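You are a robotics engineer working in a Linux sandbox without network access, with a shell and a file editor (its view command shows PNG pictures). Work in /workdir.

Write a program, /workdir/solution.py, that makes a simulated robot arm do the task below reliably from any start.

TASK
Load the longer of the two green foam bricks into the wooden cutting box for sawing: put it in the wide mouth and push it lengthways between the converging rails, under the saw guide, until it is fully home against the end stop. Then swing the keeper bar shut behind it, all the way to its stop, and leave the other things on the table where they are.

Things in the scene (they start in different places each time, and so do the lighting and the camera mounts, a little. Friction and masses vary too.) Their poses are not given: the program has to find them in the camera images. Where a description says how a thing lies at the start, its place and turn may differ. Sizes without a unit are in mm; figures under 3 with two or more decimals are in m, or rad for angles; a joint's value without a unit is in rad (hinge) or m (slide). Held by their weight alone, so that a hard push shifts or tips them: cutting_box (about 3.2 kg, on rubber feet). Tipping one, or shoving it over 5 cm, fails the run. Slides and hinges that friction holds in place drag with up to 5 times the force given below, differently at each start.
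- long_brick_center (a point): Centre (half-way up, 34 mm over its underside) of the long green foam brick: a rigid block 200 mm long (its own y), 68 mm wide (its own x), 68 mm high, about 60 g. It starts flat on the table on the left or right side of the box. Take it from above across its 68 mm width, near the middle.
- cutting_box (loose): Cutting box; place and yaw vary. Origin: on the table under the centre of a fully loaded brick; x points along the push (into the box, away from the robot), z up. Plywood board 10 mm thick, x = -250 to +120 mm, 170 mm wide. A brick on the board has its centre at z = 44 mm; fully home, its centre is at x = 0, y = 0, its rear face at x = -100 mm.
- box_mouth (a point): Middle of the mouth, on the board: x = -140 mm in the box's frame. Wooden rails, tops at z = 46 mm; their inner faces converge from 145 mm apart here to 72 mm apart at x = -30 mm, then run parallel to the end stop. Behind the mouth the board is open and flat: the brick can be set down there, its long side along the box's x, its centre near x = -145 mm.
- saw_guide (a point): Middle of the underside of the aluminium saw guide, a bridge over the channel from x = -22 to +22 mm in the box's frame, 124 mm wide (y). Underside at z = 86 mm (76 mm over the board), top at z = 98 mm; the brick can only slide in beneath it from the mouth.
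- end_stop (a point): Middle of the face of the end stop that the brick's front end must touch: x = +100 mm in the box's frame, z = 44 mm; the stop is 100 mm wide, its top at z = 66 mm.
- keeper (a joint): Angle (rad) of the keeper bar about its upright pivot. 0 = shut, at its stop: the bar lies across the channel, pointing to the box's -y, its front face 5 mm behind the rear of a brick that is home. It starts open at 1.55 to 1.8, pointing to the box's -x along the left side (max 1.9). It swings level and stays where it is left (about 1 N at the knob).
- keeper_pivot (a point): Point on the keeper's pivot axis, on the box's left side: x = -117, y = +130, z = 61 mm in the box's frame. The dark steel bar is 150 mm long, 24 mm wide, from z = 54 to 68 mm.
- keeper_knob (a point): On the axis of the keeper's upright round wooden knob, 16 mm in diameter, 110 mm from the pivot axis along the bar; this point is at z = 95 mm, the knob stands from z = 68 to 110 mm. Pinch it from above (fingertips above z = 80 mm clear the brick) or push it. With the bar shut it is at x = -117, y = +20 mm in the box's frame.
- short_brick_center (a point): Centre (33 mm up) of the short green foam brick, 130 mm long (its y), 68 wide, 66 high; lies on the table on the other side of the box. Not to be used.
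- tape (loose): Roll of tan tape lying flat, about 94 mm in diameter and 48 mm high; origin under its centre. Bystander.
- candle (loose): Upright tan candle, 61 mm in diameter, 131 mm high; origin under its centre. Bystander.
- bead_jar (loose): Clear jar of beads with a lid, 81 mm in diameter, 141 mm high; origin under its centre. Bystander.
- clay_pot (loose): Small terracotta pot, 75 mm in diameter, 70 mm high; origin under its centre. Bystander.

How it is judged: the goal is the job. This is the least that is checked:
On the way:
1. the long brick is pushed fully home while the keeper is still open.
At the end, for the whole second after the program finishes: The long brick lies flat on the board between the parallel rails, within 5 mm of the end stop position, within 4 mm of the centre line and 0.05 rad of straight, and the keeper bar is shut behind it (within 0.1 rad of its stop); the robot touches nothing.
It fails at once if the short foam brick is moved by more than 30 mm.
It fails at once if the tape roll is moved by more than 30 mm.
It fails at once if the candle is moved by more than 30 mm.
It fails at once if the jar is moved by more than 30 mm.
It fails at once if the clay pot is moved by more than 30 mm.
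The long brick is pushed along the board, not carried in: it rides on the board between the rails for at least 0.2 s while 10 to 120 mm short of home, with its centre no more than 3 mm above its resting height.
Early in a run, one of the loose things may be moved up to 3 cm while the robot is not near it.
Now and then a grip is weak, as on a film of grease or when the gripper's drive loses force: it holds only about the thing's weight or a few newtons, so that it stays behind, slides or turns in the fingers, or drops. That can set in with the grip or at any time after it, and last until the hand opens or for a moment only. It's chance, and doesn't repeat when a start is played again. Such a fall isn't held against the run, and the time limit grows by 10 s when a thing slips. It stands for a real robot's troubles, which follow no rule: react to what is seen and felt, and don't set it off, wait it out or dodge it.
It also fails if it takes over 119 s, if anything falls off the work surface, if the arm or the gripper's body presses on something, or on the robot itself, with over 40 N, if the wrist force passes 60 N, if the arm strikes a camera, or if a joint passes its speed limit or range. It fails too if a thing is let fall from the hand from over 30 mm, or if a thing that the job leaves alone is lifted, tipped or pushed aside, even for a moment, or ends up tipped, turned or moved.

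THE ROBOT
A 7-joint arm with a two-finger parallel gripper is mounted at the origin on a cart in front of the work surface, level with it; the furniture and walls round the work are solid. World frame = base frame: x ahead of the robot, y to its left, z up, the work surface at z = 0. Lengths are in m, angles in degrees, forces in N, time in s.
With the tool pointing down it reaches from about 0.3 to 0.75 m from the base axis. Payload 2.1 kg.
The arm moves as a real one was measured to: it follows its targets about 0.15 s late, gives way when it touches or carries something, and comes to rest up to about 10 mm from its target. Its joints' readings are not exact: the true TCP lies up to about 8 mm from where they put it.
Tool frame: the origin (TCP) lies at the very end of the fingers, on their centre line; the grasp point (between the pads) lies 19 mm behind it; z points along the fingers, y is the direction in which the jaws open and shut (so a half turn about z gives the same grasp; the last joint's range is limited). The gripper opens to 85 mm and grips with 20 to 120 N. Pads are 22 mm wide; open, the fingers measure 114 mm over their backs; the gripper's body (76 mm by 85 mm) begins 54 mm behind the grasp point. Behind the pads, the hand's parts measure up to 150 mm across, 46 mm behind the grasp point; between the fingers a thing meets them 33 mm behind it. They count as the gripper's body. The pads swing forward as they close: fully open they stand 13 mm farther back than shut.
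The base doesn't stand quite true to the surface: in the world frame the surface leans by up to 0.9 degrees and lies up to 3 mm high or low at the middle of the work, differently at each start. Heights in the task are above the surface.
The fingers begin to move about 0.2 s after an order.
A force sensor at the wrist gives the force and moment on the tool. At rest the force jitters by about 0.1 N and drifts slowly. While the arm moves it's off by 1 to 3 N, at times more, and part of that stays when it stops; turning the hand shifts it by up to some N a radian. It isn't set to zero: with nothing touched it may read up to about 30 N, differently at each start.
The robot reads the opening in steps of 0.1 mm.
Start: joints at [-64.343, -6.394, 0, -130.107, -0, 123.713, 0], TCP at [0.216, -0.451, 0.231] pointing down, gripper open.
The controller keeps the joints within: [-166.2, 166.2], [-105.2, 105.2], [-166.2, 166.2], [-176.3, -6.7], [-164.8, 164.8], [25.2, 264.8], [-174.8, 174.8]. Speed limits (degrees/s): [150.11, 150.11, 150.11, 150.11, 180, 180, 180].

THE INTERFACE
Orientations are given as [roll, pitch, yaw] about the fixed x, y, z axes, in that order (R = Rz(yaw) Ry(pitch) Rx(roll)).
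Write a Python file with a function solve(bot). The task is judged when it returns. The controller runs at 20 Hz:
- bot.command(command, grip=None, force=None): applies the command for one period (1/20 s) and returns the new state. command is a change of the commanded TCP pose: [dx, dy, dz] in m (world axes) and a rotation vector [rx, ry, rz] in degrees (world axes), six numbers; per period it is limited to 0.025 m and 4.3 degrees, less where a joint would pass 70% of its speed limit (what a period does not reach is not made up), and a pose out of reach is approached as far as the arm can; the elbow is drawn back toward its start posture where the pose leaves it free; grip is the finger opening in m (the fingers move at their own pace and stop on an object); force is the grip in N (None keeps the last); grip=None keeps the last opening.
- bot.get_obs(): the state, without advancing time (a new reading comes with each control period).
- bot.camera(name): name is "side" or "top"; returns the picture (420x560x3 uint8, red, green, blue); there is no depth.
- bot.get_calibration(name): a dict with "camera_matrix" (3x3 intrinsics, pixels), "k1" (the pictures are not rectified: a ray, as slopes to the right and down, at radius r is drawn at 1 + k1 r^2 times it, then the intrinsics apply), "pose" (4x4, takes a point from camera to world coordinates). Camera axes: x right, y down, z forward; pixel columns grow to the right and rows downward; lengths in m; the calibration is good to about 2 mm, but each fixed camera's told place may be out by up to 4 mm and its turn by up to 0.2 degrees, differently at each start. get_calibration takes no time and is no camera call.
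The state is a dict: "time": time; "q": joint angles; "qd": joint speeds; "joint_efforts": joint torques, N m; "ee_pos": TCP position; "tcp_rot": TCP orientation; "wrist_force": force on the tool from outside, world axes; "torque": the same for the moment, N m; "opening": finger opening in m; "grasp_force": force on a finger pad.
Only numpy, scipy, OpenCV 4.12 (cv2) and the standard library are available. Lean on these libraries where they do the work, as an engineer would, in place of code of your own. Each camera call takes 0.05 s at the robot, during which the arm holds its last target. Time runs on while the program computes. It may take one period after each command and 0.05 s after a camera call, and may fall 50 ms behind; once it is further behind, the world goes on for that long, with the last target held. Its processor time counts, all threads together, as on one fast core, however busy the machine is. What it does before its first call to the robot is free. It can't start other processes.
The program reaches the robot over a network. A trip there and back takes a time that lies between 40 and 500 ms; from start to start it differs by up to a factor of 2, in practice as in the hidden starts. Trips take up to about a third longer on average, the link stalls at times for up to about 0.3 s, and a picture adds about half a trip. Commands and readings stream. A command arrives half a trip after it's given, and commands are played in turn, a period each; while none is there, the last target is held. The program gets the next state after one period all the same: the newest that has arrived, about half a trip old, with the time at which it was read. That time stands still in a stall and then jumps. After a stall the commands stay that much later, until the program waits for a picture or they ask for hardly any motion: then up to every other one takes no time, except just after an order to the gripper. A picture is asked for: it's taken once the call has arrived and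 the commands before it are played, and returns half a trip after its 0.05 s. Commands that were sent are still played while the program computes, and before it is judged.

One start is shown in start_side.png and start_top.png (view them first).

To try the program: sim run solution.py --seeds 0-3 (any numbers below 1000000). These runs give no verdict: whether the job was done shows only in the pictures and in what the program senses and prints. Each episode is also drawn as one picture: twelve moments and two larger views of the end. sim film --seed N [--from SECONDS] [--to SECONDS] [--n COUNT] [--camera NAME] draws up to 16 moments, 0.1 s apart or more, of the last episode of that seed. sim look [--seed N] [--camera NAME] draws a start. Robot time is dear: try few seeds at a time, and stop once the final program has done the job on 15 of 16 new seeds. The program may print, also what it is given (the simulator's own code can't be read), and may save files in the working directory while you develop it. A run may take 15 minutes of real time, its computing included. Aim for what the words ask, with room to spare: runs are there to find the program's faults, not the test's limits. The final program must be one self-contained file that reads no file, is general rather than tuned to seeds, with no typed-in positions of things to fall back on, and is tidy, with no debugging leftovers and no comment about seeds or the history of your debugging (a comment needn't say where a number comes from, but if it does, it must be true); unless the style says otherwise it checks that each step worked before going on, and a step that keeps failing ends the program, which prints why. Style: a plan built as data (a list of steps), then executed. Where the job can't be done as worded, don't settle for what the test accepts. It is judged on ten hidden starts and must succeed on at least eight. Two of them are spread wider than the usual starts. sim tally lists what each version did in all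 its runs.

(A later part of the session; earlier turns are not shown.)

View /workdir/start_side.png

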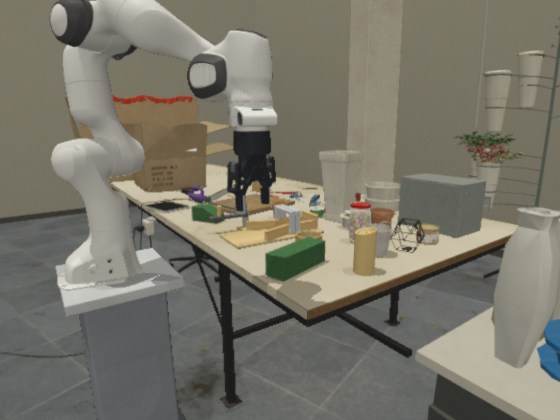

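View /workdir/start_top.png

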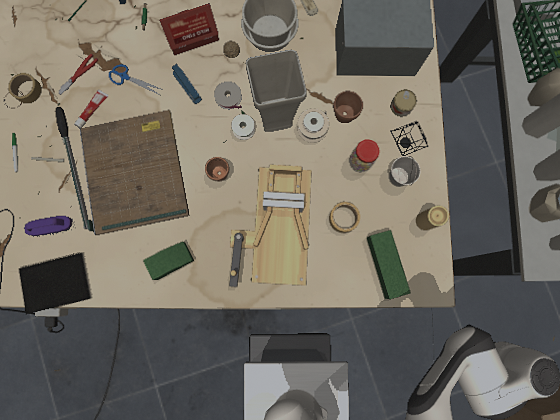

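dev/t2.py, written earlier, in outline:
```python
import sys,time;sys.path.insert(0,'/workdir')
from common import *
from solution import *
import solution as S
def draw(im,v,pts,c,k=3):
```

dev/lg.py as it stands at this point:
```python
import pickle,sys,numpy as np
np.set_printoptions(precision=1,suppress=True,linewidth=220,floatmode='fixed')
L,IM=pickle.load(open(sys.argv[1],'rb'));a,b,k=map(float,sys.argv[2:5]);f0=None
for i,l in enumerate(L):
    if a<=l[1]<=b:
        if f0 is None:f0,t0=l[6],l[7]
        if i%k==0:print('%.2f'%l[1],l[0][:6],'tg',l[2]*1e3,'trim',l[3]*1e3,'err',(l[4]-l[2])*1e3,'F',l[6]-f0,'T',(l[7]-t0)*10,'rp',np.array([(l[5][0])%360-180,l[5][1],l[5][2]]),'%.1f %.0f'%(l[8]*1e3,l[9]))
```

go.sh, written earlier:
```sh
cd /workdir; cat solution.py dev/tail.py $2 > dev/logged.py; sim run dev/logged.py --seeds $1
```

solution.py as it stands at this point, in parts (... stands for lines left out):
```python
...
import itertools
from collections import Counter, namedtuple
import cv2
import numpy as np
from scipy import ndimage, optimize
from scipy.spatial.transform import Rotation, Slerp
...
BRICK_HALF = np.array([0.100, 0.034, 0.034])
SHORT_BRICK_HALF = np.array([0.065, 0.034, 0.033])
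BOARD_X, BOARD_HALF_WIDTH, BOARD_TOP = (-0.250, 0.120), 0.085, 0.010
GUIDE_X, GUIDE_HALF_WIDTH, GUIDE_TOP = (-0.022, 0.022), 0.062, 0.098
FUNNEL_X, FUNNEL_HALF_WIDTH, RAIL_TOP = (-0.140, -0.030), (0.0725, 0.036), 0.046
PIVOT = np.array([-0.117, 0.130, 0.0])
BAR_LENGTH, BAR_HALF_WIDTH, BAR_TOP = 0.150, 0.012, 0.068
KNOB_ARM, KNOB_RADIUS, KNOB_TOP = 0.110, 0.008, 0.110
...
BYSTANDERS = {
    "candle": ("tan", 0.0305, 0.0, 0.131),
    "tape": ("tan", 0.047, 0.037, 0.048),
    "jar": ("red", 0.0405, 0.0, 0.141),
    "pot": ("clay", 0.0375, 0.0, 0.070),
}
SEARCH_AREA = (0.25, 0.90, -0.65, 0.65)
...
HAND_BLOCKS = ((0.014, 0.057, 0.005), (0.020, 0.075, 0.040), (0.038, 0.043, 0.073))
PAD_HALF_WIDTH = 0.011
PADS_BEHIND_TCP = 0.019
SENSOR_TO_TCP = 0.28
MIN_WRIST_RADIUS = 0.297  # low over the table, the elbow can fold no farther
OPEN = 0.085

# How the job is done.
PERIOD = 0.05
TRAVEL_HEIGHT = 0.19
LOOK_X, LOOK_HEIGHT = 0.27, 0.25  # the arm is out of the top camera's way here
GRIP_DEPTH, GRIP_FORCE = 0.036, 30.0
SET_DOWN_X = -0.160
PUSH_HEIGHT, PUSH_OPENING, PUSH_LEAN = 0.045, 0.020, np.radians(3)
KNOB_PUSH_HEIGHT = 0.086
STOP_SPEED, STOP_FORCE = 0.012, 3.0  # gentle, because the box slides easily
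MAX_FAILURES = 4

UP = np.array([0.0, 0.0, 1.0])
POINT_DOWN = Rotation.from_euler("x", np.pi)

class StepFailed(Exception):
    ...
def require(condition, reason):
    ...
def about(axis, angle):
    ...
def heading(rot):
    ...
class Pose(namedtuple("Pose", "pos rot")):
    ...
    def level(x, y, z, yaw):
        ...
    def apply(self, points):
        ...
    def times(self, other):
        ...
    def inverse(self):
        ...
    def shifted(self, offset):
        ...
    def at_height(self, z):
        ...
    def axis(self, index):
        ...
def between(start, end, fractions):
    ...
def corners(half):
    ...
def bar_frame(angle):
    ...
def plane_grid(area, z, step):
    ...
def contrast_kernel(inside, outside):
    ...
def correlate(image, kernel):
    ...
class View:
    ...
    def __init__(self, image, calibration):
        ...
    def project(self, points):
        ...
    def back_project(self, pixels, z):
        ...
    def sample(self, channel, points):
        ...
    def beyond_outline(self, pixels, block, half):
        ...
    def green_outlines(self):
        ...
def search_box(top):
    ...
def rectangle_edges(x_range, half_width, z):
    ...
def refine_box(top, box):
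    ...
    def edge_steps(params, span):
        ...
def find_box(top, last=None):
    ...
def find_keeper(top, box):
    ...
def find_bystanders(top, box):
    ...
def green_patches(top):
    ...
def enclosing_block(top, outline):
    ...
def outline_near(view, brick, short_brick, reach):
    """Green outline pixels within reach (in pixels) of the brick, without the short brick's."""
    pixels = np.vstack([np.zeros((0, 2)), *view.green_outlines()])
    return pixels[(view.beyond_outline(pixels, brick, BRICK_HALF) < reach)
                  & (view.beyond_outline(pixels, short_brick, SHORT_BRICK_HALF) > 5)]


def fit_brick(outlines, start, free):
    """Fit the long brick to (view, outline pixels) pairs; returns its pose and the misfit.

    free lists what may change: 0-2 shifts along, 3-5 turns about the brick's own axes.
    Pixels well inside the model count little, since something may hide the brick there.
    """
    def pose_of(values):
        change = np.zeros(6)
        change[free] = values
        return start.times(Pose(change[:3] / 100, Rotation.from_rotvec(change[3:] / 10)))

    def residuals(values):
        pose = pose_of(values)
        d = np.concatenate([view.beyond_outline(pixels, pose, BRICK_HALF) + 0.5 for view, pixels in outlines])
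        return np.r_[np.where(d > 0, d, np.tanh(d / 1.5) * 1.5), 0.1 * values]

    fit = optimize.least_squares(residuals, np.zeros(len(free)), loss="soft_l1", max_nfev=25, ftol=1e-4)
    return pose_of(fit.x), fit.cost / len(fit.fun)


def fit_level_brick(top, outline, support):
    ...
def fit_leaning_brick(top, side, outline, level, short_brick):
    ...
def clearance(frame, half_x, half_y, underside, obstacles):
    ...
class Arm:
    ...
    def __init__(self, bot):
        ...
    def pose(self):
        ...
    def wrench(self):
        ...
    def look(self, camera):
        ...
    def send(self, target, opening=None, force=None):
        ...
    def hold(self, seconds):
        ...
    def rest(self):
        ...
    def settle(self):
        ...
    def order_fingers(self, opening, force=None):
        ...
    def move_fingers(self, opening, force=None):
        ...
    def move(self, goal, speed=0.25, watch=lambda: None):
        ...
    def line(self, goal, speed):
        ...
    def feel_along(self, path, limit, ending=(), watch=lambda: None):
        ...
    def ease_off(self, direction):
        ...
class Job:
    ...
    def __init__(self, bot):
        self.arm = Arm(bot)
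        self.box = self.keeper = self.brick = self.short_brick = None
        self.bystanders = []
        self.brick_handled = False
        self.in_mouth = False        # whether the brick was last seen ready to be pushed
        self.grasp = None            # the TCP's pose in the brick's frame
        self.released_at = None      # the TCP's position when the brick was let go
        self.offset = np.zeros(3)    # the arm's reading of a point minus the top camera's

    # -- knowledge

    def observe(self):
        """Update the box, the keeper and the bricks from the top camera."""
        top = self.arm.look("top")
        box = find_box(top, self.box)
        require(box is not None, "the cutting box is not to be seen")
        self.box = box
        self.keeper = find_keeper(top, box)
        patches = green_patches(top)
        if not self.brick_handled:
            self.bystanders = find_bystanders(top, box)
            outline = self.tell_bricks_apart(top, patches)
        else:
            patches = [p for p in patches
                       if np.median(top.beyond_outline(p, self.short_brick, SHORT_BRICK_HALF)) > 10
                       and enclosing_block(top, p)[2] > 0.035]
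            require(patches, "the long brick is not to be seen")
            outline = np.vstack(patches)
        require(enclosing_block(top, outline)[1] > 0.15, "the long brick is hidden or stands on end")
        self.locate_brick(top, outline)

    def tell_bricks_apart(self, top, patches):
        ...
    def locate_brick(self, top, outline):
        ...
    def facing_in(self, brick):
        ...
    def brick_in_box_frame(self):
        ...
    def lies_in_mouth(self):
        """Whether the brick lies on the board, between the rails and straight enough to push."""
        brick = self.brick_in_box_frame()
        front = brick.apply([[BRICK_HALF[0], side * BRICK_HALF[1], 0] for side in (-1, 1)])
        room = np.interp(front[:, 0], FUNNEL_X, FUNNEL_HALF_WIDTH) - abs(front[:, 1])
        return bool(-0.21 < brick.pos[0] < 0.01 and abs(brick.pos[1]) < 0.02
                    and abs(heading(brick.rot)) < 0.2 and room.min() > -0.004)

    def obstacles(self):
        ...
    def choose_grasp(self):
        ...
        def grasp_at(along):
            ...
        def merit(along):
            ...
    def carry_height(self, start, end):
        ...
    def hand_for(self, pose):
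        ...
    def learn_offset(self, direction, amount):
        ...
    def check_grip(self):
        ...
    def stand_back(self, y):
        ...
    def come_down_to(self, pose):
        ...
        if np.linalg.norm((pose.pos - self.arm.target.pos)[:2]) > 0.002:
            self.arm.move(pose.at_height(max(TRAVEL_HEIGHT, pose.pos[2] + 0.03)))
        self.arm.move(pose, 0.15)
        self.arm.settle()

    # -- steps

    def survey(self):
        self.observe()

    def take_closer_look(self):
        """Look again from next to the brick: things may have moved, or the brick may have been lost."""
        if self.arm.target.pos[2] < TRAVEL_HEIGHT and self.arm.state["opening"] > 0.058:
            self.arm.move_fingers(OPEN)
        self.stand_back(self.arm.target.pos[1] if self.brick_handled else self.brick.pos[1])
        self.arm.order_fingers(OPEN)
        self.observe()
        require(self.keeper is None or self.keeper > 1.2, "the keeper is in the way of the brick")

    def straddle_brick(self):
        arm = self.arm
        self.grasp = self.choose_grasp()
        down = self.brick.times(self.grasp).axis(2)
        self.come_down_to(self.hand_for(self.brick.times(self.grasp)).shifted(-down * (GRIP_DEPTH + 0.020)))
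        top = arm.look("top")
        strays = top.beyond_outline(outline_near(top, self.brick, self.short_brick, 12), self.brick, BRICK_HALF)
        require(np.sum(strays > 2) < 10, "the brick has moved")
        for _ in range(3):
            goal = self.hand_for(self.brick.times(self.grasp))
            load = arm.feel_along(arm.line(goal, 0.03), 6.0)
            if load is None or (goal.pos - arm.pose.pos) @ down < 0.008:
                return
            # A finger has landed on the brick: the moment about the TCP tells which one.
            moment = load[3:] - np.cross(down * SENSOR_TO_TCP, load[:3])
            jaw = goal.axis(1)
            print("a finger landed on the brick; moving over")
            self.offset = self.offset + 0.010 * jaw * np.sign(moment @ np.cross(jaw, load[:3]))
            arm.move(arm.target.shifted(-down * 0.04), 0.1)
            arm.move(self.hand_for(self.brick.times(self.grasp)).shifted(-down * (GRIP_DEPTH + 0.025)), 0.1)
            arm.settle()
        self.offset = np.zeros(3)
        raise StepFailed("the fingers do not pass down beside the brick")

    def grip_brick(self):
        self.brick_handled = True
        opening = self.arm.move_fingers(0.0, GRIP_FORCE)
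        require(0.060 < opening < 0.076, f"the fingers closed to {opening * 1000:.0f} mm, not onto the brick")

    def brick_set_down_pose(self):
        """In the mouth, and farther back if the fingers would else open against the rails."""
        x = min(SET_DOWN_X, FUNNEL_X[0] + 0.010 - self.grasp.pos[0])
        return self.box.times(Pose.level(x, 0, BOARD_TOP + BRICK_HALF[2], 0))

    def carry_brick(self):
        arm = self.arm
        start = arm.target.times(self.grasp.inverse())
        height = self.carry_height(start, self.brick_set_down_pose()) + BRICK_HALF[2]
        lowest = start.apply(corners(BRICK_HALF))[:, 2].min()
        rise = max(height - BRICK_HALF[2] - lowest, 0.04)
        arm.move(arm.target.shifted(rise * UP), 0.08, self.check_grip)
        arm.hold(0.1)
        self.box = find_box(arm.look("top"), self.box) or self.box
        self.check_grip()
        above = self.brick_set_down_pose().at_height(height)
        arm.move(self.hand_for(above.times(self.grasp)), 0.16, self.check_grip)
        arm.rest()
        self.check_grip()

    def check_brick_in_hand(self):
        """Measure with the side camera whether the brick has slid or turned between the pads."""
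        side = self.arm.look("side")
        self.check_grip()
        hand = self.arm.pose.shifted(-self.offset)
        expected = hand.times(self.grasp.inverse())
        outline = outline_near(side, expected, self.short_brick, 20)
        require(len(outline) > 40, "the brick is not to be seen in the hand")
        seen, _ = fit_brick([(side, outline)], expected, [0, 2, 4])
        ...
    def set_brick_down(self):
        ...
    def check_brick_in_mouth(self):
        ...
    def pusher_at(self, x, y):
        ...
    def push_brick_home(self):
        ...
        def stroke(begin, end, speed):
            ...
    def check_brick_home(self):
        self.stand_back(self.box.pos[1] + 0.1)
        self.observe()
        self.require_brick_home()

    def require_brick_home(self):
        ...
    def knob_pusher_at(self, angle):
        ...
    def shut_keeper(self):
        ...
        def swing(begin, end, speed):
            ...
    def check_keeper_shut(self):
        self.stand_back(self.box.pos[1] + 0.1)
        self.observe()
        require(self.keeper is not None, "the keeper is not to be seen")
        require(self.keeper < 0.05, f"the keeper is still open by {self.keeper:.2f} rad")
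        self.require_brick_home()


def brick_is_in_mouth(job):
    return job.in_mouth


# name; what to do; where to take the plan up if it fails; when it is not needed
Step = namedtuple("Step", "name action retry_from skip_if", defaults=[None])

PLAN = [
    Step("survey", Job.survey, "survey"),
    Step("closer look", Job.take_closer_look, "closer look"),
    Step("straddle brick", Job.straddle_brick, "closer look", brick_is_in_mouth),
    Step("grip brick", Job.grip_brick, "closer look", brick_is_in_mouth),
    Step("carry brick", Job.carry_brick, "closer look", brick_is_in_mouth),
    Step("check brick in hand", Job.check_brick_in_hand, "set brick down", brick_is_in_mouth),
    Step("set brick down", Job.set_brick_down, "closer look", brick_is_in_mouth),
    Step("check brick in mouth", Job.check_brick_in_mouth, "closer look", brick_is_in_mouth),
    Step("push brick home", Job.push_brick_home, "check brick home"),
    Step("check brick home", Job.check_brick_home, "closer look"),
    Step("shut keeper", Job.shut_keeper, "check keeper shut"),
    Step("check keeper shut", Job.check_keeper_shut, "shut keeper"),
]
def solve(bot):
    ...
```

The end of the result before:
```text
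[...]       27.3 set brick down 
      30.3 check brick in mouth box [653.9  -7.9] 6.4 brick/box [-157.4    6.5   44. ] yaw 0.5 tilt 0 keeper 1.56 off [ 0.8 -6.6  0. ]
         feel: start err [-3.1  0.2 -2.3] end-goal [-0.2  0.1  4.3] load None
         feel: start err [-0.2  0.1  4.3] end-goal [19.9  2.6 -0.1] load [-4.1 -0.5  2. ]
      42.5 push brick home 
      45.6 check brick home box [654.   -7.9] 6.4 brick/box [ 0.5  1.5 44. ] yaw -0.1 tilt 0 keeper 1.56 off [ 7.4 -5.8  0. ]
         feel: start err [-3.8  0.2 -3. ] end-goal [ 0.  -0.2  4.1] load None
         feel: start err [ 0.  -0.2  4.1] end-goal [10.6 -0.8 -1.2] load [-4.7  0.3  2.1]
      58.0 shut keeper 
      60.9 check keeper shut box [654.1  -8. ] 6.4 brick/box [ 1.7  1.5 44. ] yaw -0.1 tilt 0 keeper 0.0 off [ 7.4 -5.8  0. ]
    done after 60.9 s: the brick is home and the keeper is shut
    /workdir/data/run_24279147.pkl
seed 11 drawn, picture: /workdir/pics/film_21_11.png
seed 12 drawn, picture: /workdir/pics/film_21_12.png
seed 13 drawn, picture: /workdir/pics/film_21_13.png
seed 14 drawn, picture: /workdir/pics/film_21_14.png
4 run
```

```bash
cd /workdir/dev; cat > t4.py <<'E'
from t2 import *
import pickle,sys
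o=[]
for f in sys.argv[1:]:
    L,IM=pickle.load(open('/workdir/data/run_%s.pkl'%f,'rb'))
    box=find_box(View(*IM[0][2:]))
    for name in('straddle brick','carry brick','check brick in hand','check keeper shut'):
        n,t,im,cal=[i for i in IM if i[0]==name][-1];v=View(im,cal)
        if 'hand' in name: o.append(cv2.resize(im[110:300,130:470,::-1],None,fx=1.5,fy=1.5));continue
        box=find_box(v,box) or box
        o.append(cv2.resize(drawall(im,v,box,find_keeper(v,box),None,find_bystanders(v,box),2)[260:640,280:960],(510,285),interpolation=cv2.INTER_AREA))
cv2.imwrite('/tmp/a.png',np.vstack([np.hstack(o[i:i+4]) for i in range(0,len(o),4)]))
E
python3 t4.py 24078382 24049225 24285103 24280730 24275473 24279147; python3 lg.py ../data/run_24280730.pkl 52 59.7 5
```

View /tmp/a.png

```text
52.06 shut k tg [392.7 320.4  91.1] trim [5.0 2.4 3.6] err [-0.8 -1.4 23.3] F [-0.6  0.2  0.0] T [-0.1  0.1 -0.0] rp [  -1.6   -0.7 -107.9] 0.0 0
52.31 shut k tg [392.7 320.4  86.0] trim [5.2 2.7 3.6] err [-0.9 -1.2 20.2] F [0.2 0.0 0.5] T [ 0.1  0.0 -0.1] rp [  -1.6   -0.7 -107.9] 0.0 0
52.57 shut k tg [392.7 320.4  86.0] trim [5.4 3.0 3.6] err [-0.7 -0.8 11.5] F [-0.4  0.3  0.3] T [ 0.1  0.1 -0.1] rp [  -1.6   -0.7 -107.9] 0.0 0
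52.81 shut k tg [392.7 320.4  86.0] trim [5.5 3.2 3.6] err [-0.3 -0.4  4.7] F [-0.0 -0.0 -0.1] T [ 0.0  0.1 -0.1] rp [  -1.6   -0.7 -107.8] 0.0 0
53.02 shut k tg [390.6 316.4  86.0] trim [5.5 3.2 3.4] err [2.1 3.9 4.5] F [-0.3 -0.1  0.2] T [ 0.1 -0.0 -0.0] rp [  -1.5   -0.7 -107.8] 0.0 0
53.31 shut k tg [386.2 305.8  86.0] trim [5.5 3.2 2.2] err [ 6.6 14.4  4.4] F [-0.3 -0.1  0.1] T [ 0.1  0.1 -0.2] rp [  -1.4   -0.7 -107.8] 0.0 0
53.57 shut k tg [382.9 294.9  86.0] trim [5.5 3.2 1.1] err [ 9.6 24.2  3.7] F [-0.4  0.6  0.3] T [ 0.3 -0.0 -0.0] rp [  -1.4   -0.8 -107.2] 0.0 0
53.81 shut k tg [380.7 283.7  86.0] trim [5.3 3.3 0.6] err [ 9.2 27.2 -2.3] F [-0.2 -0.1  0.1] T [0.0 0.1 0.1] rp [  -1.7   -1.1 -102.7] 0.0 0
54.07 shut k tg [379.7 272.4  86.0] trim [4.8 3.5 1.6] err [ 7.3 28.9 -4.3] F [-0.1  2.1 -1.1] T [ 5.6  0.2 -0.2] rp [ -1.7  -1.0 -96.7] 0.0 1
54.32 shut k tg [379.8 260.9  86.0] trim [4.3 3.6 2.7] err [ 4.7 31.4 -4.3] F [-0.9  1.6 -0.5] T [ 5.6  1.2 -0.2] rp [ -1.6  -0.7 -90.8] 0.0 1
54.56 shut k tg [381.2 249.6  86.0] trim [3.7 3.7 3.7] err [ 1.7 31.0 -4.2] F [ 0.1  1.6 -1.9] T [ 5.5  0.5 -0.1] rp [ -1.7  -0.7 -85.1] 0.0 1
54.81 shut k tg [383.6 238.5  86.0] trim [3.1 3.8 4.8] err [-1.2 30.5 -3.9] F [-0.7  0.9 -1.9] T [ 5.4  0.2 -0.2] rp [ -1.7  -0.5 -79.1] -0.0 1
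55.07 shut k tg [387.2 227.6  86.0] trim [2.3 3.8 5.7] err [-4.0 29.6 -2.7] F [-0.8  1.6 -2.6] T [ 5.4  0.5 -0.2] rp [ -1.7  -0.4 -73.1] -0.0 1
55.32 shut k tg [391.9 217.2  86.0] trim [1.6 3.7 6.2] err [-7.0 28.8 -1.3] F [-0.4  2.1 -1.9] T [ 5.5  0.6 -0.4] rp [ -1.7  -0.2 -67.2] -0.0 1
55.54 shut k tg [397.6 207.3  86.0] trim [0.9 3.5 6.5] err [-10.3  28.8  -0.3] F [ 0.3  2.0 -2.0] T [ 5.5  0.8 -0.4] rp [ -1.7  -0.0 -61.9] -0.0 1
55.80 shut k tg [404.3 198.1  86.0] trim [0.2 3.2 6.4] err [-13.2  27.1   0.7] F [-0.8  1.9 -2.0] T [ 5.5  1.1 -0.7] rp [ -1.7   0.2 -55.8] -0.0 1
56.07 shut k tg [411.9 189.6  86.0] trim [-0.4  2.9  6.2] err [-15.6  24.9   1.3] F [-0.3  1.9 -0.9] T [ 5.8  1.2 -0.8] rp [ -1.6   0.4 -49.6] -0.0 1
56.30 shut k tg [420.3 181.9  86.0] trim [-0.9  2.6  5.8] err [-18.7  23.8   1.6] F [-0.4  1.9 -0.9] T [ 6.0  1.1 -1.1] rp [ -1.4   0.5 -44.1] -0.0 1
56.57 shut k tg [429.5 175.1  86.0] trim [-1.4  2.3  5.4] err [-21.9  20.8   2.0] F [-0.5  2.5 -0.2] T [ 6.1  1.7 -1.3] rp [ -1.2   0.6 -37.8] -0.0 1
56.81 shut k tg [439.3 169.3  86.0] trim [-1.5  2.2  4.8] err [-26.2  17.9   2.8] F [-1.3  1.0 -0.8] T [ 5.0  2.8 -1.6] rp [ -1.0   0.6 -32.1] -0.0 1
57.05 shut k tg [449.6 164.5  86.0] trim [-1.2  2.5  4.0] err [-30.0  14.7   4.6] F [-1.6  1.7 -1.1] T [ 3.9  3.9 -1.8] rp [ -0.7   0.5 -26.4] 0.0 1
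57.31 shut k tg [453.8 162.9  86.0] trim [-0.8  3.1  2.6] err [-25.9   9.3   6.0] F [-2.0  0.8 -1.3] T [ 2.8  5.1 -2.2] rp [ -0.4   0.4 -20.3] 0.0 1
57.57 shut k tg [456.7 161.9  86.0] trim [-0.4  3.8  1.1] err [-17.4   4.2   5.9] F [-2.7 -1.0  1.5] T [-2.2  6.9 -2.8] rp [ -0.3   0.2 -14.3] -0.0 1
57.82 shut k tg [459.6 161.0  86.0] trim [-0.1  4.3 -0.4] err [-13.5   2.8   5.3] F [-2.2 -1.6  2.1] T [-2.9  6.7 -3.0] rp [ -0.2   0.1 -11.1] -0.0 1
58.06 shut k tg [462.5 160.2  86.0] trim [ 0.1  4.7 -1.6] err [-13.7   3.6   4.1] F [-2.3 -1.2  1.9] T [-2.5  6.5 -3.1] rp [-0.3  0.1 -9.4] -0.0 1
58.31 shut k tg [465.5 159.4  86.0] trim [ 0.1  4.9 -2.5] err [-13.2   3.6   3.0] F [-2.3 -0.9  1.8] T [-1.8  6.2 -3.2] rp [-0.3  0.1 -7.8] 0.0 1
58.57 shut k tg [468.5 158.8  86.0] trim [ 0.1  4.9 -3.1] err [-12.8   3.6   1.6] F [-2.4 -1.1  2.3] T [-1.5  6.0 -3.2] rp [-0.3  0.1 -6.2] 0.0 1
58.82 shut k tg [471.4 158.2  86.0] trim [ 0.1  4.8 -3.4] err [-12.6   3.5   0.7] F [-2.2 -0.9  1.6] T [-1.7  6.0 -3.5] rp [-0.3  0.1 -4.6] 0.0 1
59.03 shut k tg [467.0 159.8  86.0] trim [ 0.1  4.7 -3.6] err [-6.9  1.6  0.4] F [-7.6 -1.9  7.0] T [-3.8 19.0 -3.6] rp [-0.3  0.1 -3.3] 0.0 4
59.31 shut k tg [449.8 161.6  86.0] trim [0.0 0.0 0.0] err [10.3 -0.6  0.5] F [-8.5 -1.4  6.7] T [-2.8 22.7 -3.8] rp [-0.3  0.2 -1.5] 0.0 4
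59.56 shut k tg [435.1 161.4  86.0] trim [0.0 0.0 0.0] err [24.4 -0.2  0.3] F [-2.0 -2.4  2.1] T [-5.0  6.2 -3.7] rp [-0.3  0.3 -0.2] 0.0 1
```

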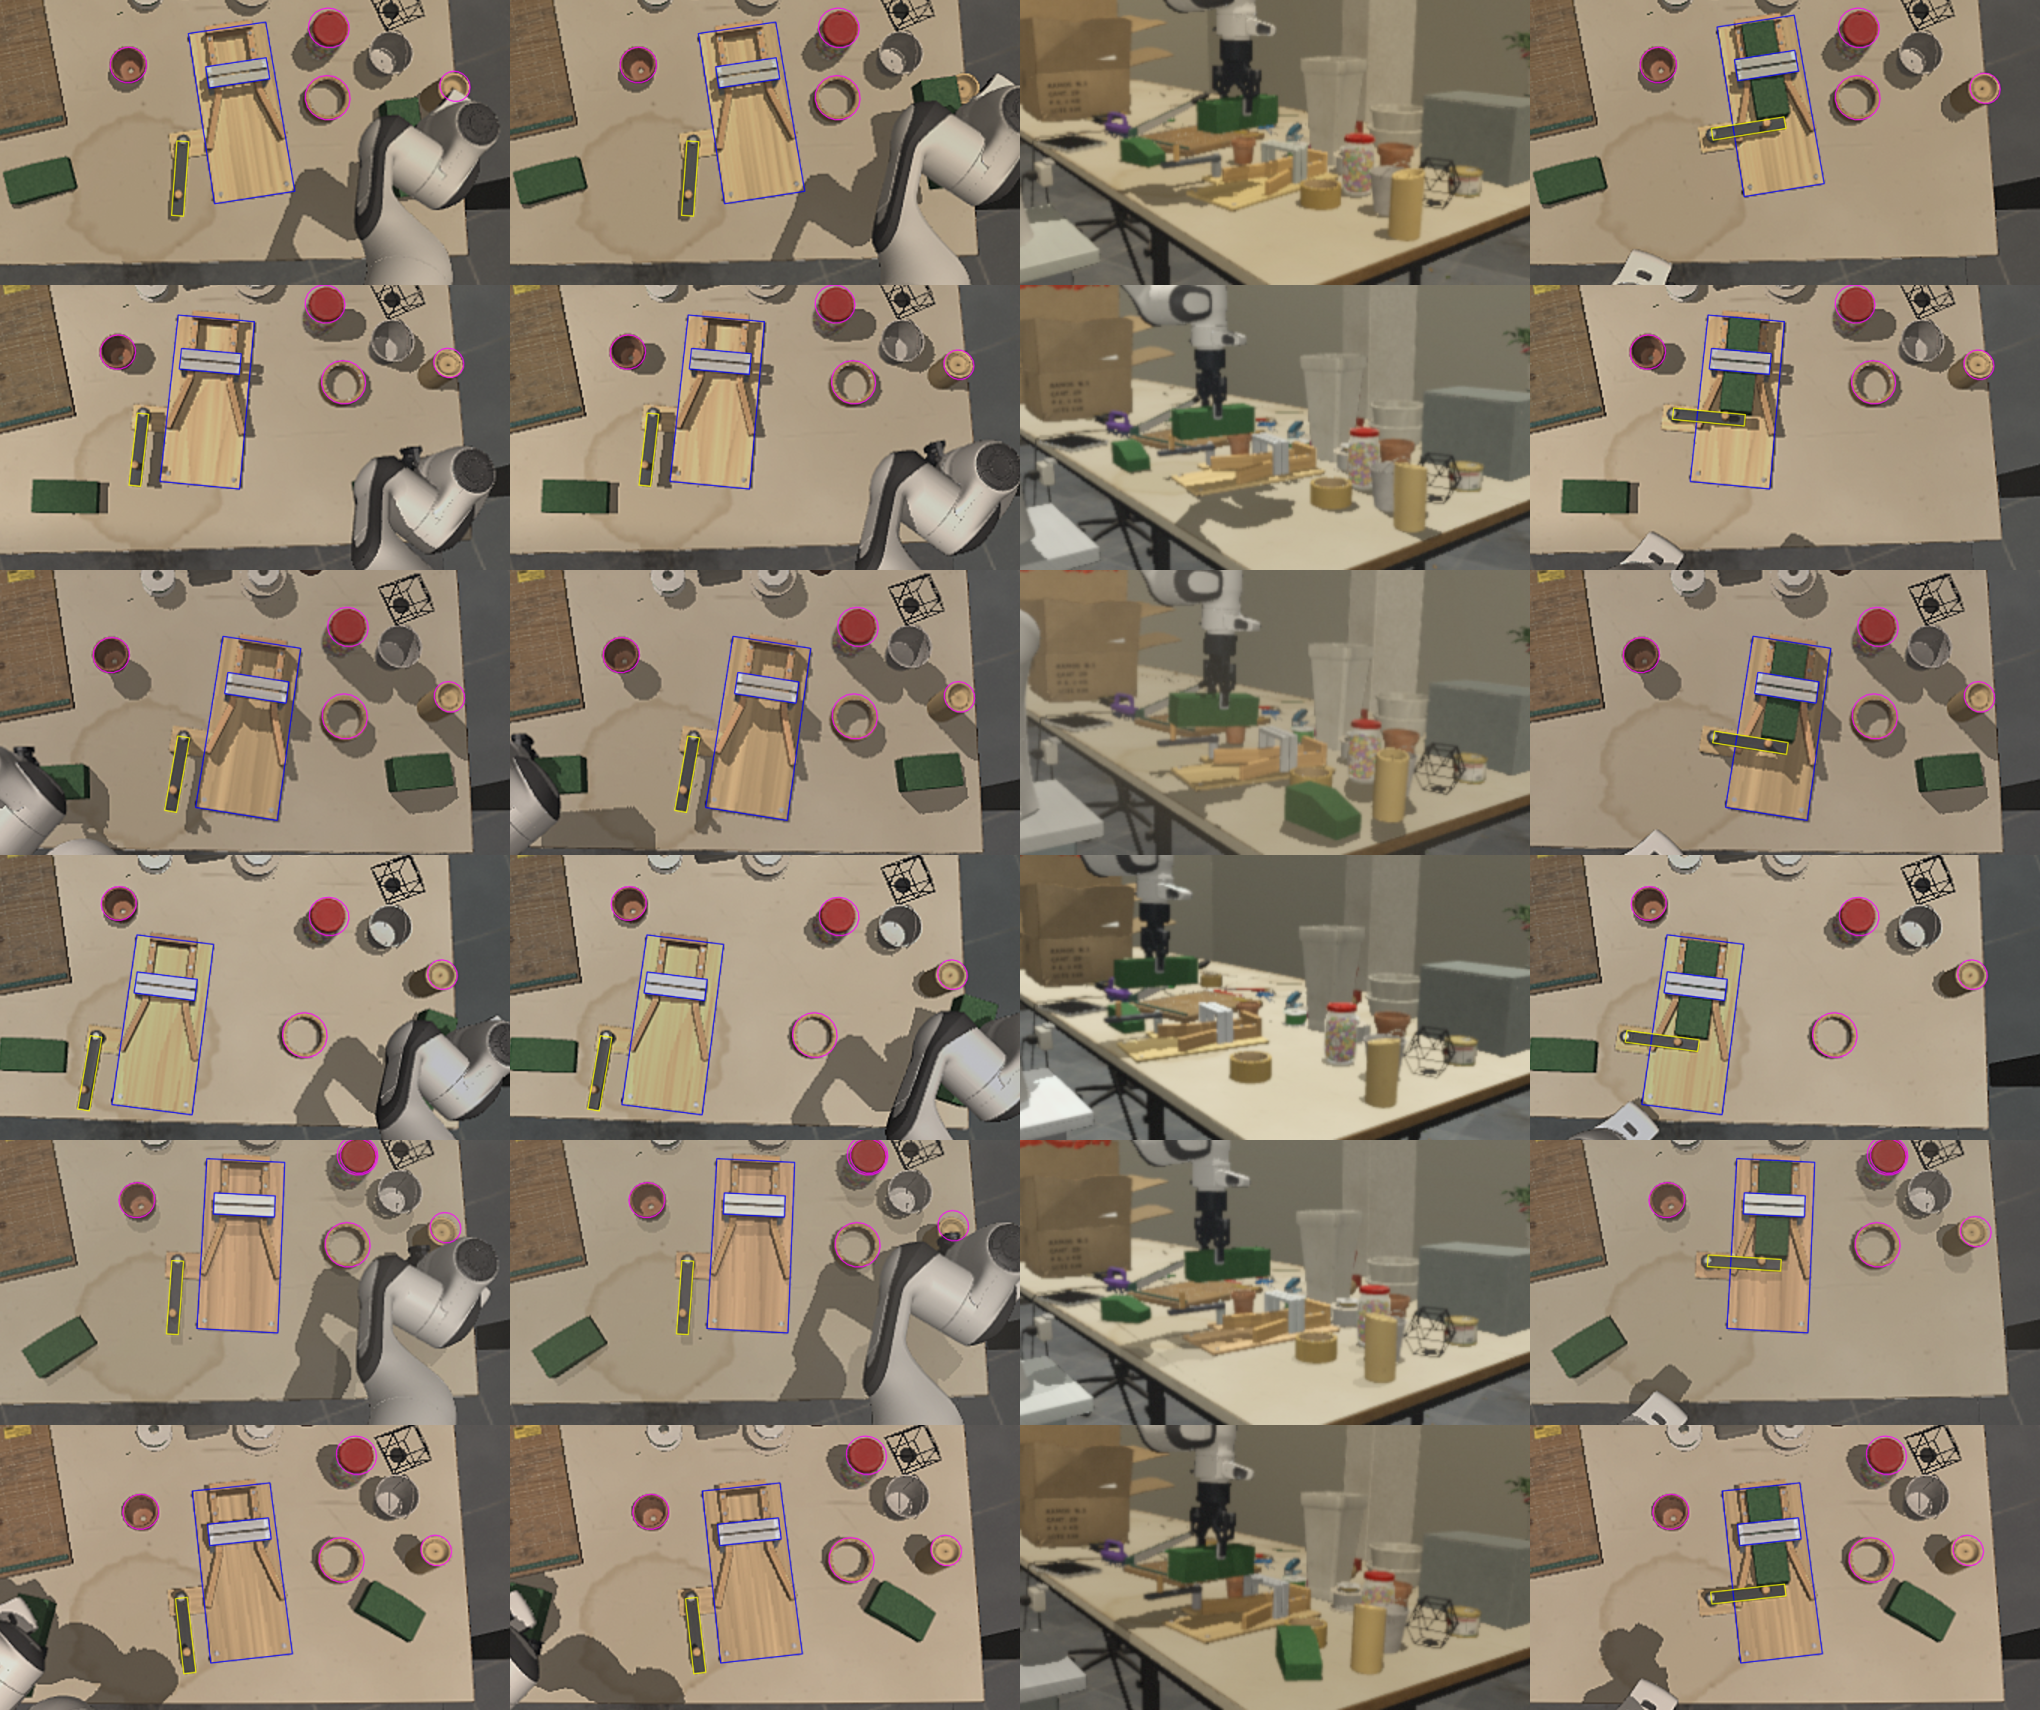

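```bash
cd /workdir; python3 - <<'E'
s=open('solution.py').read()
def rep(a,b):
    global s
    assert s.count(a)==1,(s.count(a),a)
    s=s.replace(a,b)
def between(a,b,new):
    global s
    i=s.index(a);j=s.index(b,i);s=s[:i]+new+s[j:]
rep("GRIP_DEPTH, GRIP_FORCE = 0.036, 30.0","GRIP_DEPTH, GRIP_FORCE = 0.040, 30.0")
rep("KNOB_PUSH_HEIGHT = 0.086","KNOB_PUSH_HEIGHT = 0.088")
rep("-0.21 < brick.pos[0] < 0.01 and","-0.21 < brick.pos[0] < 0.015 and")
rep("""        self.grasp = None  ""","""        self.side_before = None      # the side camera's view before the arm went for the brick
        self.nudge = np.zeros(3)     # how far the hand has had to move over to pass the brick
        self.grasp = None  """)
rep('''    def observe(self):
        """Update the box, the keeper and the bricks from the top camera."""
        top = self.arm.look("top")
        box = find_box(top, self.box)
        require(box is not None, "the cutting box is not to be seen")
        self.box = box
        self.keeper = find_keeper(top, box)
        patches = green_patches(top)
        if not self.brick_handled:
            self.bystanders = find_bystanders(top, box)
''','''    def observe_box(self):
        """Update the box and the keeper; returns the top camera's view."""
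        top = self.arm.look("top")
        box = find_box(top, self.box)
        require(box is not None, "the cutting box is not to be seen")
        self.box, self.keeper = box, find_keeper(top, box)
        return top

    def observe(self):
        """Update the box, the keeper, the bystanders and the bricks."""
        top = self.observe_box()
        self.bystanders = find_bystanders(top, self.box)
        patches = green_patches(top)
        if not self.brick_handled:
''')
between("    def survey(self)","    def brick_set_down_pose",'''    def take_closer_look(self):
        """Look again from next to the brick: things may have moved, or the brick may have been lost."""
        arm, before = self.arm, self.brick
        if arm.target.pos[2] < TRAVEL_HEIGHT and 0.058 < arm.state["opening"] < 0.08:
            arm.move_fingers(OPEN)
        self.stand_back(arm.target.pos[1] if self.brick_handled else self.brick.pos[1])
        arm.order_fingers(OPEN)
        self.side_before = None if self.brick_was_approached else arm.look("side")
        self.observe()
        if np.linalg.norm(self.brick.pos - before.pos) > 0.006:
            self.nudge = np.zeros(3)
        require(self.keeper is None or self.keeper > 1.2, "the keeper is in the way of the brick")

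    def hand_over_brick(self, height):
        """The hand at the given distance before its grasp of the brick."""
        hand = self.hand_for(self.brick.times(self.grasp)).shifted(self.nudge)
        return hand.shifted(-height * hand.axis(2))

    def hover_over_brick(self):
        """Go above the brick and make sure that it and its neighbours are still where they were."""
        self.grasp = self.choose_grasp()
        self.brick_was_approached = True
        self.come_down_to(self.hand_over_brick(HOVER))
        top = self.arm.look("top")
        strays = top.beyond_outline(outline_near(top, self.brick, self.short_brick, 12), self.brick, BRICK_HALF)
        require(np.sum(strays > 2) < 10, "the brick has moved")
        if self.side_before is not None:
            require(new_green_near(self.arm.look("side"), self.side_before, self.brick) < 8, "the brick has moved")
        self.bystanders += [new for new in find_bystanders(top, self.box)
                            if all(np.linalg.norm(np.subtract(new, old)) > 0.012 for old in self.bystanders)]
        self.grasp = self.choose_grasp()
        if np.linalg.norm(self.hand_over_brick(HOVER).pos - self.arm.target.pos) > 0.002:
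            self.come_down_to(self.hand_over_brick(HOVER))

    def straddle_brick(self):
        arm = self.arm
        for attempt in range(2):
            if attempt:
                arm.move(self.hand_over_brick(HOVER + 0.02), 0.12)
                self.come_down_to(self.hand_over_brick(HOVER - 0.01))
            goal = self.hand_over_brick(0.0)
            down, jaw = goal.axis(2), goal.axis(1)
            load = arm.feel_along(arm.line(goal, 0.033), 6.0)
            short_by = (goal.pos - arm.pose.pos) @ down
            if load is None or short_by < 0.012:
                self.grasp = self.grasp.shifted(short_by * UP)
                return
            # The moment about the TCP tells which finger is standing on the brick.
            print("a finger landed on the brick; moving over")
            moment = load[3:] - np.cross(down * SENSOR_TO_TCP, load[:3])
            self.nudge = self.nudge + 0.010 * jaw * np.sign(moment @ np.cross(jaw, load[:3]))
        raise StepFailed("the fingers do not pass down beside the brick")

    def grip_brick(self):
        self.brick_handled = True
        opening = self.arm.move_fingers(0.0, GRIP_FORCE)
        require(0.060 < opening < 0.076, f"the fingers closed to {opening * 1000:.0f} mm, not onto the brick")
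        # Part of what the hand was off by here holds at the box as well.
        self.offset = self.offset + np.clip(self.nudge / 2, -0.007, 0.007) * [1, 1, 0]
        self.nudge = np.zeros(3)

''')
rep("""        self.brick_handled = False
""","""        self.brick_was_approached = self.brick_handled = False
""")
rep("SET_DOWN_X = -0.160","HOVER = GRIP_DEPTH + 0.040\nSET_DOWN_X = -0.160")
rep("def fit_brick(",'''def new_green_near(view, earlier, brick):
    """The number of pixels at the brick that are green now but were not in an earlier view."""
    new = ndimage.binary_opening(view.green, np.ones((3, 3))) & ~ndimage.binary_dilation(earlier.green, np.ones((3, 3)))
    return np.sum(view.beyond_outline(np.argwhere(new)[:, ::-1], brick, BRICK_HALF) < 15)


def fit_brick(''')
rep('''        self.require_brick_home()

    def require_brick_home(self):
''','')
rep('''        self.observe()
        require(self.keeper is not None, "the keeper is not to be seen")
''','''        self.observe_box()
        require(self.keeper is not None, "the keeper is not to be seen")
''')
rep('''        self.require_brick_home()
''','')
rep('Job.survey,','Job.observe,')
rep('''    Step("straddle brick",''','''    Step("hover over brick", Job.hover_over_brick, "closer look", brick_is_in_mouth),
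    Step("straddle brick",''')
open('solution.py','w').write(s)
E
cat > dev/drop.py <<'E'

def inject(bot,cur):
    import random
    m0=Arm.move;st={'done':False};frac=FRAC
    def mv(self,goal,speed=.25,watch=lambda:None):
        if cur[0]=='carry brick' and speed==0.16 and not st['done']:
            st['done']=True;d=np.linalg.norm(goal.pos-self.target.pos);k={'n':-1}
            def w():
                if k['n']<0 and np.linalg.norm(goal.pos-self.target.pos)<frac: k['n']=0;self.send(self.target,.085);print('   INJECT drop',frac)
                elif k['n']>=0:
                    k['n']+=1
                    if k['n']==3:self.send(self.target,0.)
                watch()
            try: return m0(self,goal,speed,w)
            finally: self.send(self.target,0.)
        return m0(self,goal,speed,watch)
    Arm.move=mv
E
(echo "FRAC=0.19"; cat dev/drop.py) > /tmp/d1.py; bash dev/go.sh 5 /tmp/d1.py; (echo "FRAC=0.11"; cat dev/drop.py) > /tmp/d1.py; bash dev/go.sh 7 /tmp/d1.py
```

```text
seed 5: ran (76.06 s, 1.46 s of it while the program computed)
  peaks (forces smoothed over 0.04 s; joint_speed as a share of its limit): {'wrist_N': 18.56, 'joint_speed': 0.5}
  printed:
      0.5 survey box [666.2  -2.3] -3.9 brick/box [-230.1  284.    34. ] yaw -28.7 tilt 0 keeper 1.54 off [0. 0. 0.]
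      5.2 closer look box [666.2  -2.3] -4.0 brick/box [-210.4  271.5   34. ] yaw -28.8 tilt 0 keeper 1.54 off [0. 0. 0.]
      8.9 hover over brick 
         feel: start err [ 3.7 -1.4  0.1] end-goal [-1.4 -0.1  6. ] load None
      12.1 straddle brick 
      13.0 grip brick open 67.7 along 0 link 0.36
       INJECT drop 0.19
      17.3 carry brick 
    17.3 s, carry brick: the brick slipped out of the fingers
      20.4 closer look box [666.2  -2.3] -3.9 brick/box [-162.1  267.6   43.8] yaw -16.2 tilt 4 keeper 1.54 off [0. 0. 0.]
      23.7 hover over brick 
         feel: start err [ 1.3  0.1 -0.8] end-goal [-0.1 -0.4  5.2] load None
      26.9 straddle brick 
      27.9 grip brick open 67.4 along 0 link 0.40
      32.6 carry brick 
      33.3 check brick in hand 
         feel: start err [1.4 0.6 1.4] end-goal [-0.4 -0.4 30.8] load [-2.1 -0.3  7.6]
      41.0 set brick down 
      43.8 check brick in mouth box [666.1  -2.3] -4.0 brick/box [-161.6   -0.5   44. ] yaw -0.9 tilt 0 keeper 1.54 off [0.1 1.1 0. ]
         feel: start err [-3.3  1.5 -2.5] end-goal [-0.2 -1.1  3.9] load None
         feel: start err [-0.2 -1.1  3.9] end-goal [21.5 -1.6 -0.2] load [-4.   0.1  1.4]
      56.2 push brick home 
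      59.4 check brick home box [666.7  -2.3] -4.0 brick/box [-1.1  0.5 44. ] yaw 0.1 tilt 0 keeper 1.53 off [8.  0.6 0. ]
         feel: start err [-3.7  0.1 -3.6] end-goal [-0.4 -0.4  4.3] load None
         feel: start err [-0.4 -0.4  4.3] end-goal [11.  -1.7 -0.5] load [-5.8  0.5  2.3]
      71.8 shut keeper 
      74.5 check keeper shut box [666.7  -2.3] -4.0 brick/box [-1.2  0.5 44. ] yaw 0.1 tilt 0 keeper 0.0 off [8.  0.6 0. ]
    done after 74.5 s: the brick is home and the keeper is shut
    /workdir/data/run_24489639.pkl
seed 5 drawn, picture: /workdir/pics/film_22_5.png
1 run
seed 7: ran (74.55 s, 1.9 s of it while the program computed)
  peaks (forces smoothed over 0.04 s; joint_speed as a share of its limit): {'wrist_N': 12.44, 'joint_speed': 0.49}
  printed:
      0.3 survey box [677.5 -31. ] -4.8 brick/box [-240.6 -336.7   34. ] yaw 88.7 tilt 0 keeper 1.67 off [0. 0. 0.]
      2.4 closer look box [677.5 -31. ] -4.8 brick/box [-240.7 -336.7   34. ] yaw 88.6 tilt 0 keeper 1.67 off [0. 0. 0.]
      8.0 hover over brick 
         feel: start err [ 1.5 -0.6 -0.6] end-goal [-0.4  0.3  5.3] load None
      11.1 straddle brick 
      11.9 grip brick open 67.3 along 0 link 0.28
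       INJECT drop 0.11
      17.1 carry brick 
    17.1 s, carry brick: the brick slipped out of the fingers
      20.1 closer look box [700.3 -23. ] -4.8 brick/box [-229.8  -54.5   42.9] yaw 39.0 tilt 1 keeper 1.67 off [0. 0. 0.]
      23.2 hover over brick 
         feel: start err [-0.3 -0.5 -1.9] end-goal [-1.   0.6  4.9] load None
      26.4 straddle brick 
      27.3 grip brick open 67.8 along 0 link 0.32
      31.0 carry brick 
      31.4 check brick in hand 
         feel: start err [ 0.7 -0.2  1.3] end-goal [ 0.1  0.1 19.5] load [-1.4 -0.   6.5]
      38.6 set brick down 
      41.7 check brick in mouth box [700.2 -23. ] -4.7 brick/box [-159.8    0.7   44. ] yaw 1.8 tilt 0 keeper 1.67 off [-0.  -0.7  0. ]
         feel: start err [-3.3 -0.8  0.6] end-goal [2.7 0.2 7.4] load None
         feel: start err [2.7 0.2 7.4] end-goal [17.8 -1.5 -0.3] load [-3.9  0.5  1.3]
      54.0 push brick home 
      57.3 check brick home box [700.5 -22.9] -4.7 brick/box [ 1.6  1.3 44. ] yaw 0.1 tilt 0 keeper 1.67 off [ 4.1 -1.   0. ]
         feel: start err [-3.5  0.5 -3.7] end-goal [-0.6 -0.4  4.6] load None
         feel: start err [-0.6 -0.4  4.6] end-goal [10.4 -1.5  0.5] load [-8.3  1.3  5.4]
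      70.3 shut keeper 
      73.0 check keeper shut box [700.4 -22.9] -4.8 brick/box [ 1.7  1.2 44. ] yaw 0.1 tilt 0 keeper 0.0 off [ 4.1 -1.   0. ]
    done after 73.0 s: the brick is home and the keeper is shut
    /workdir/data/run_24600949.pkl
seed 7 drawn, picture: /workdir/pics/film_23_7.png
1 run
```

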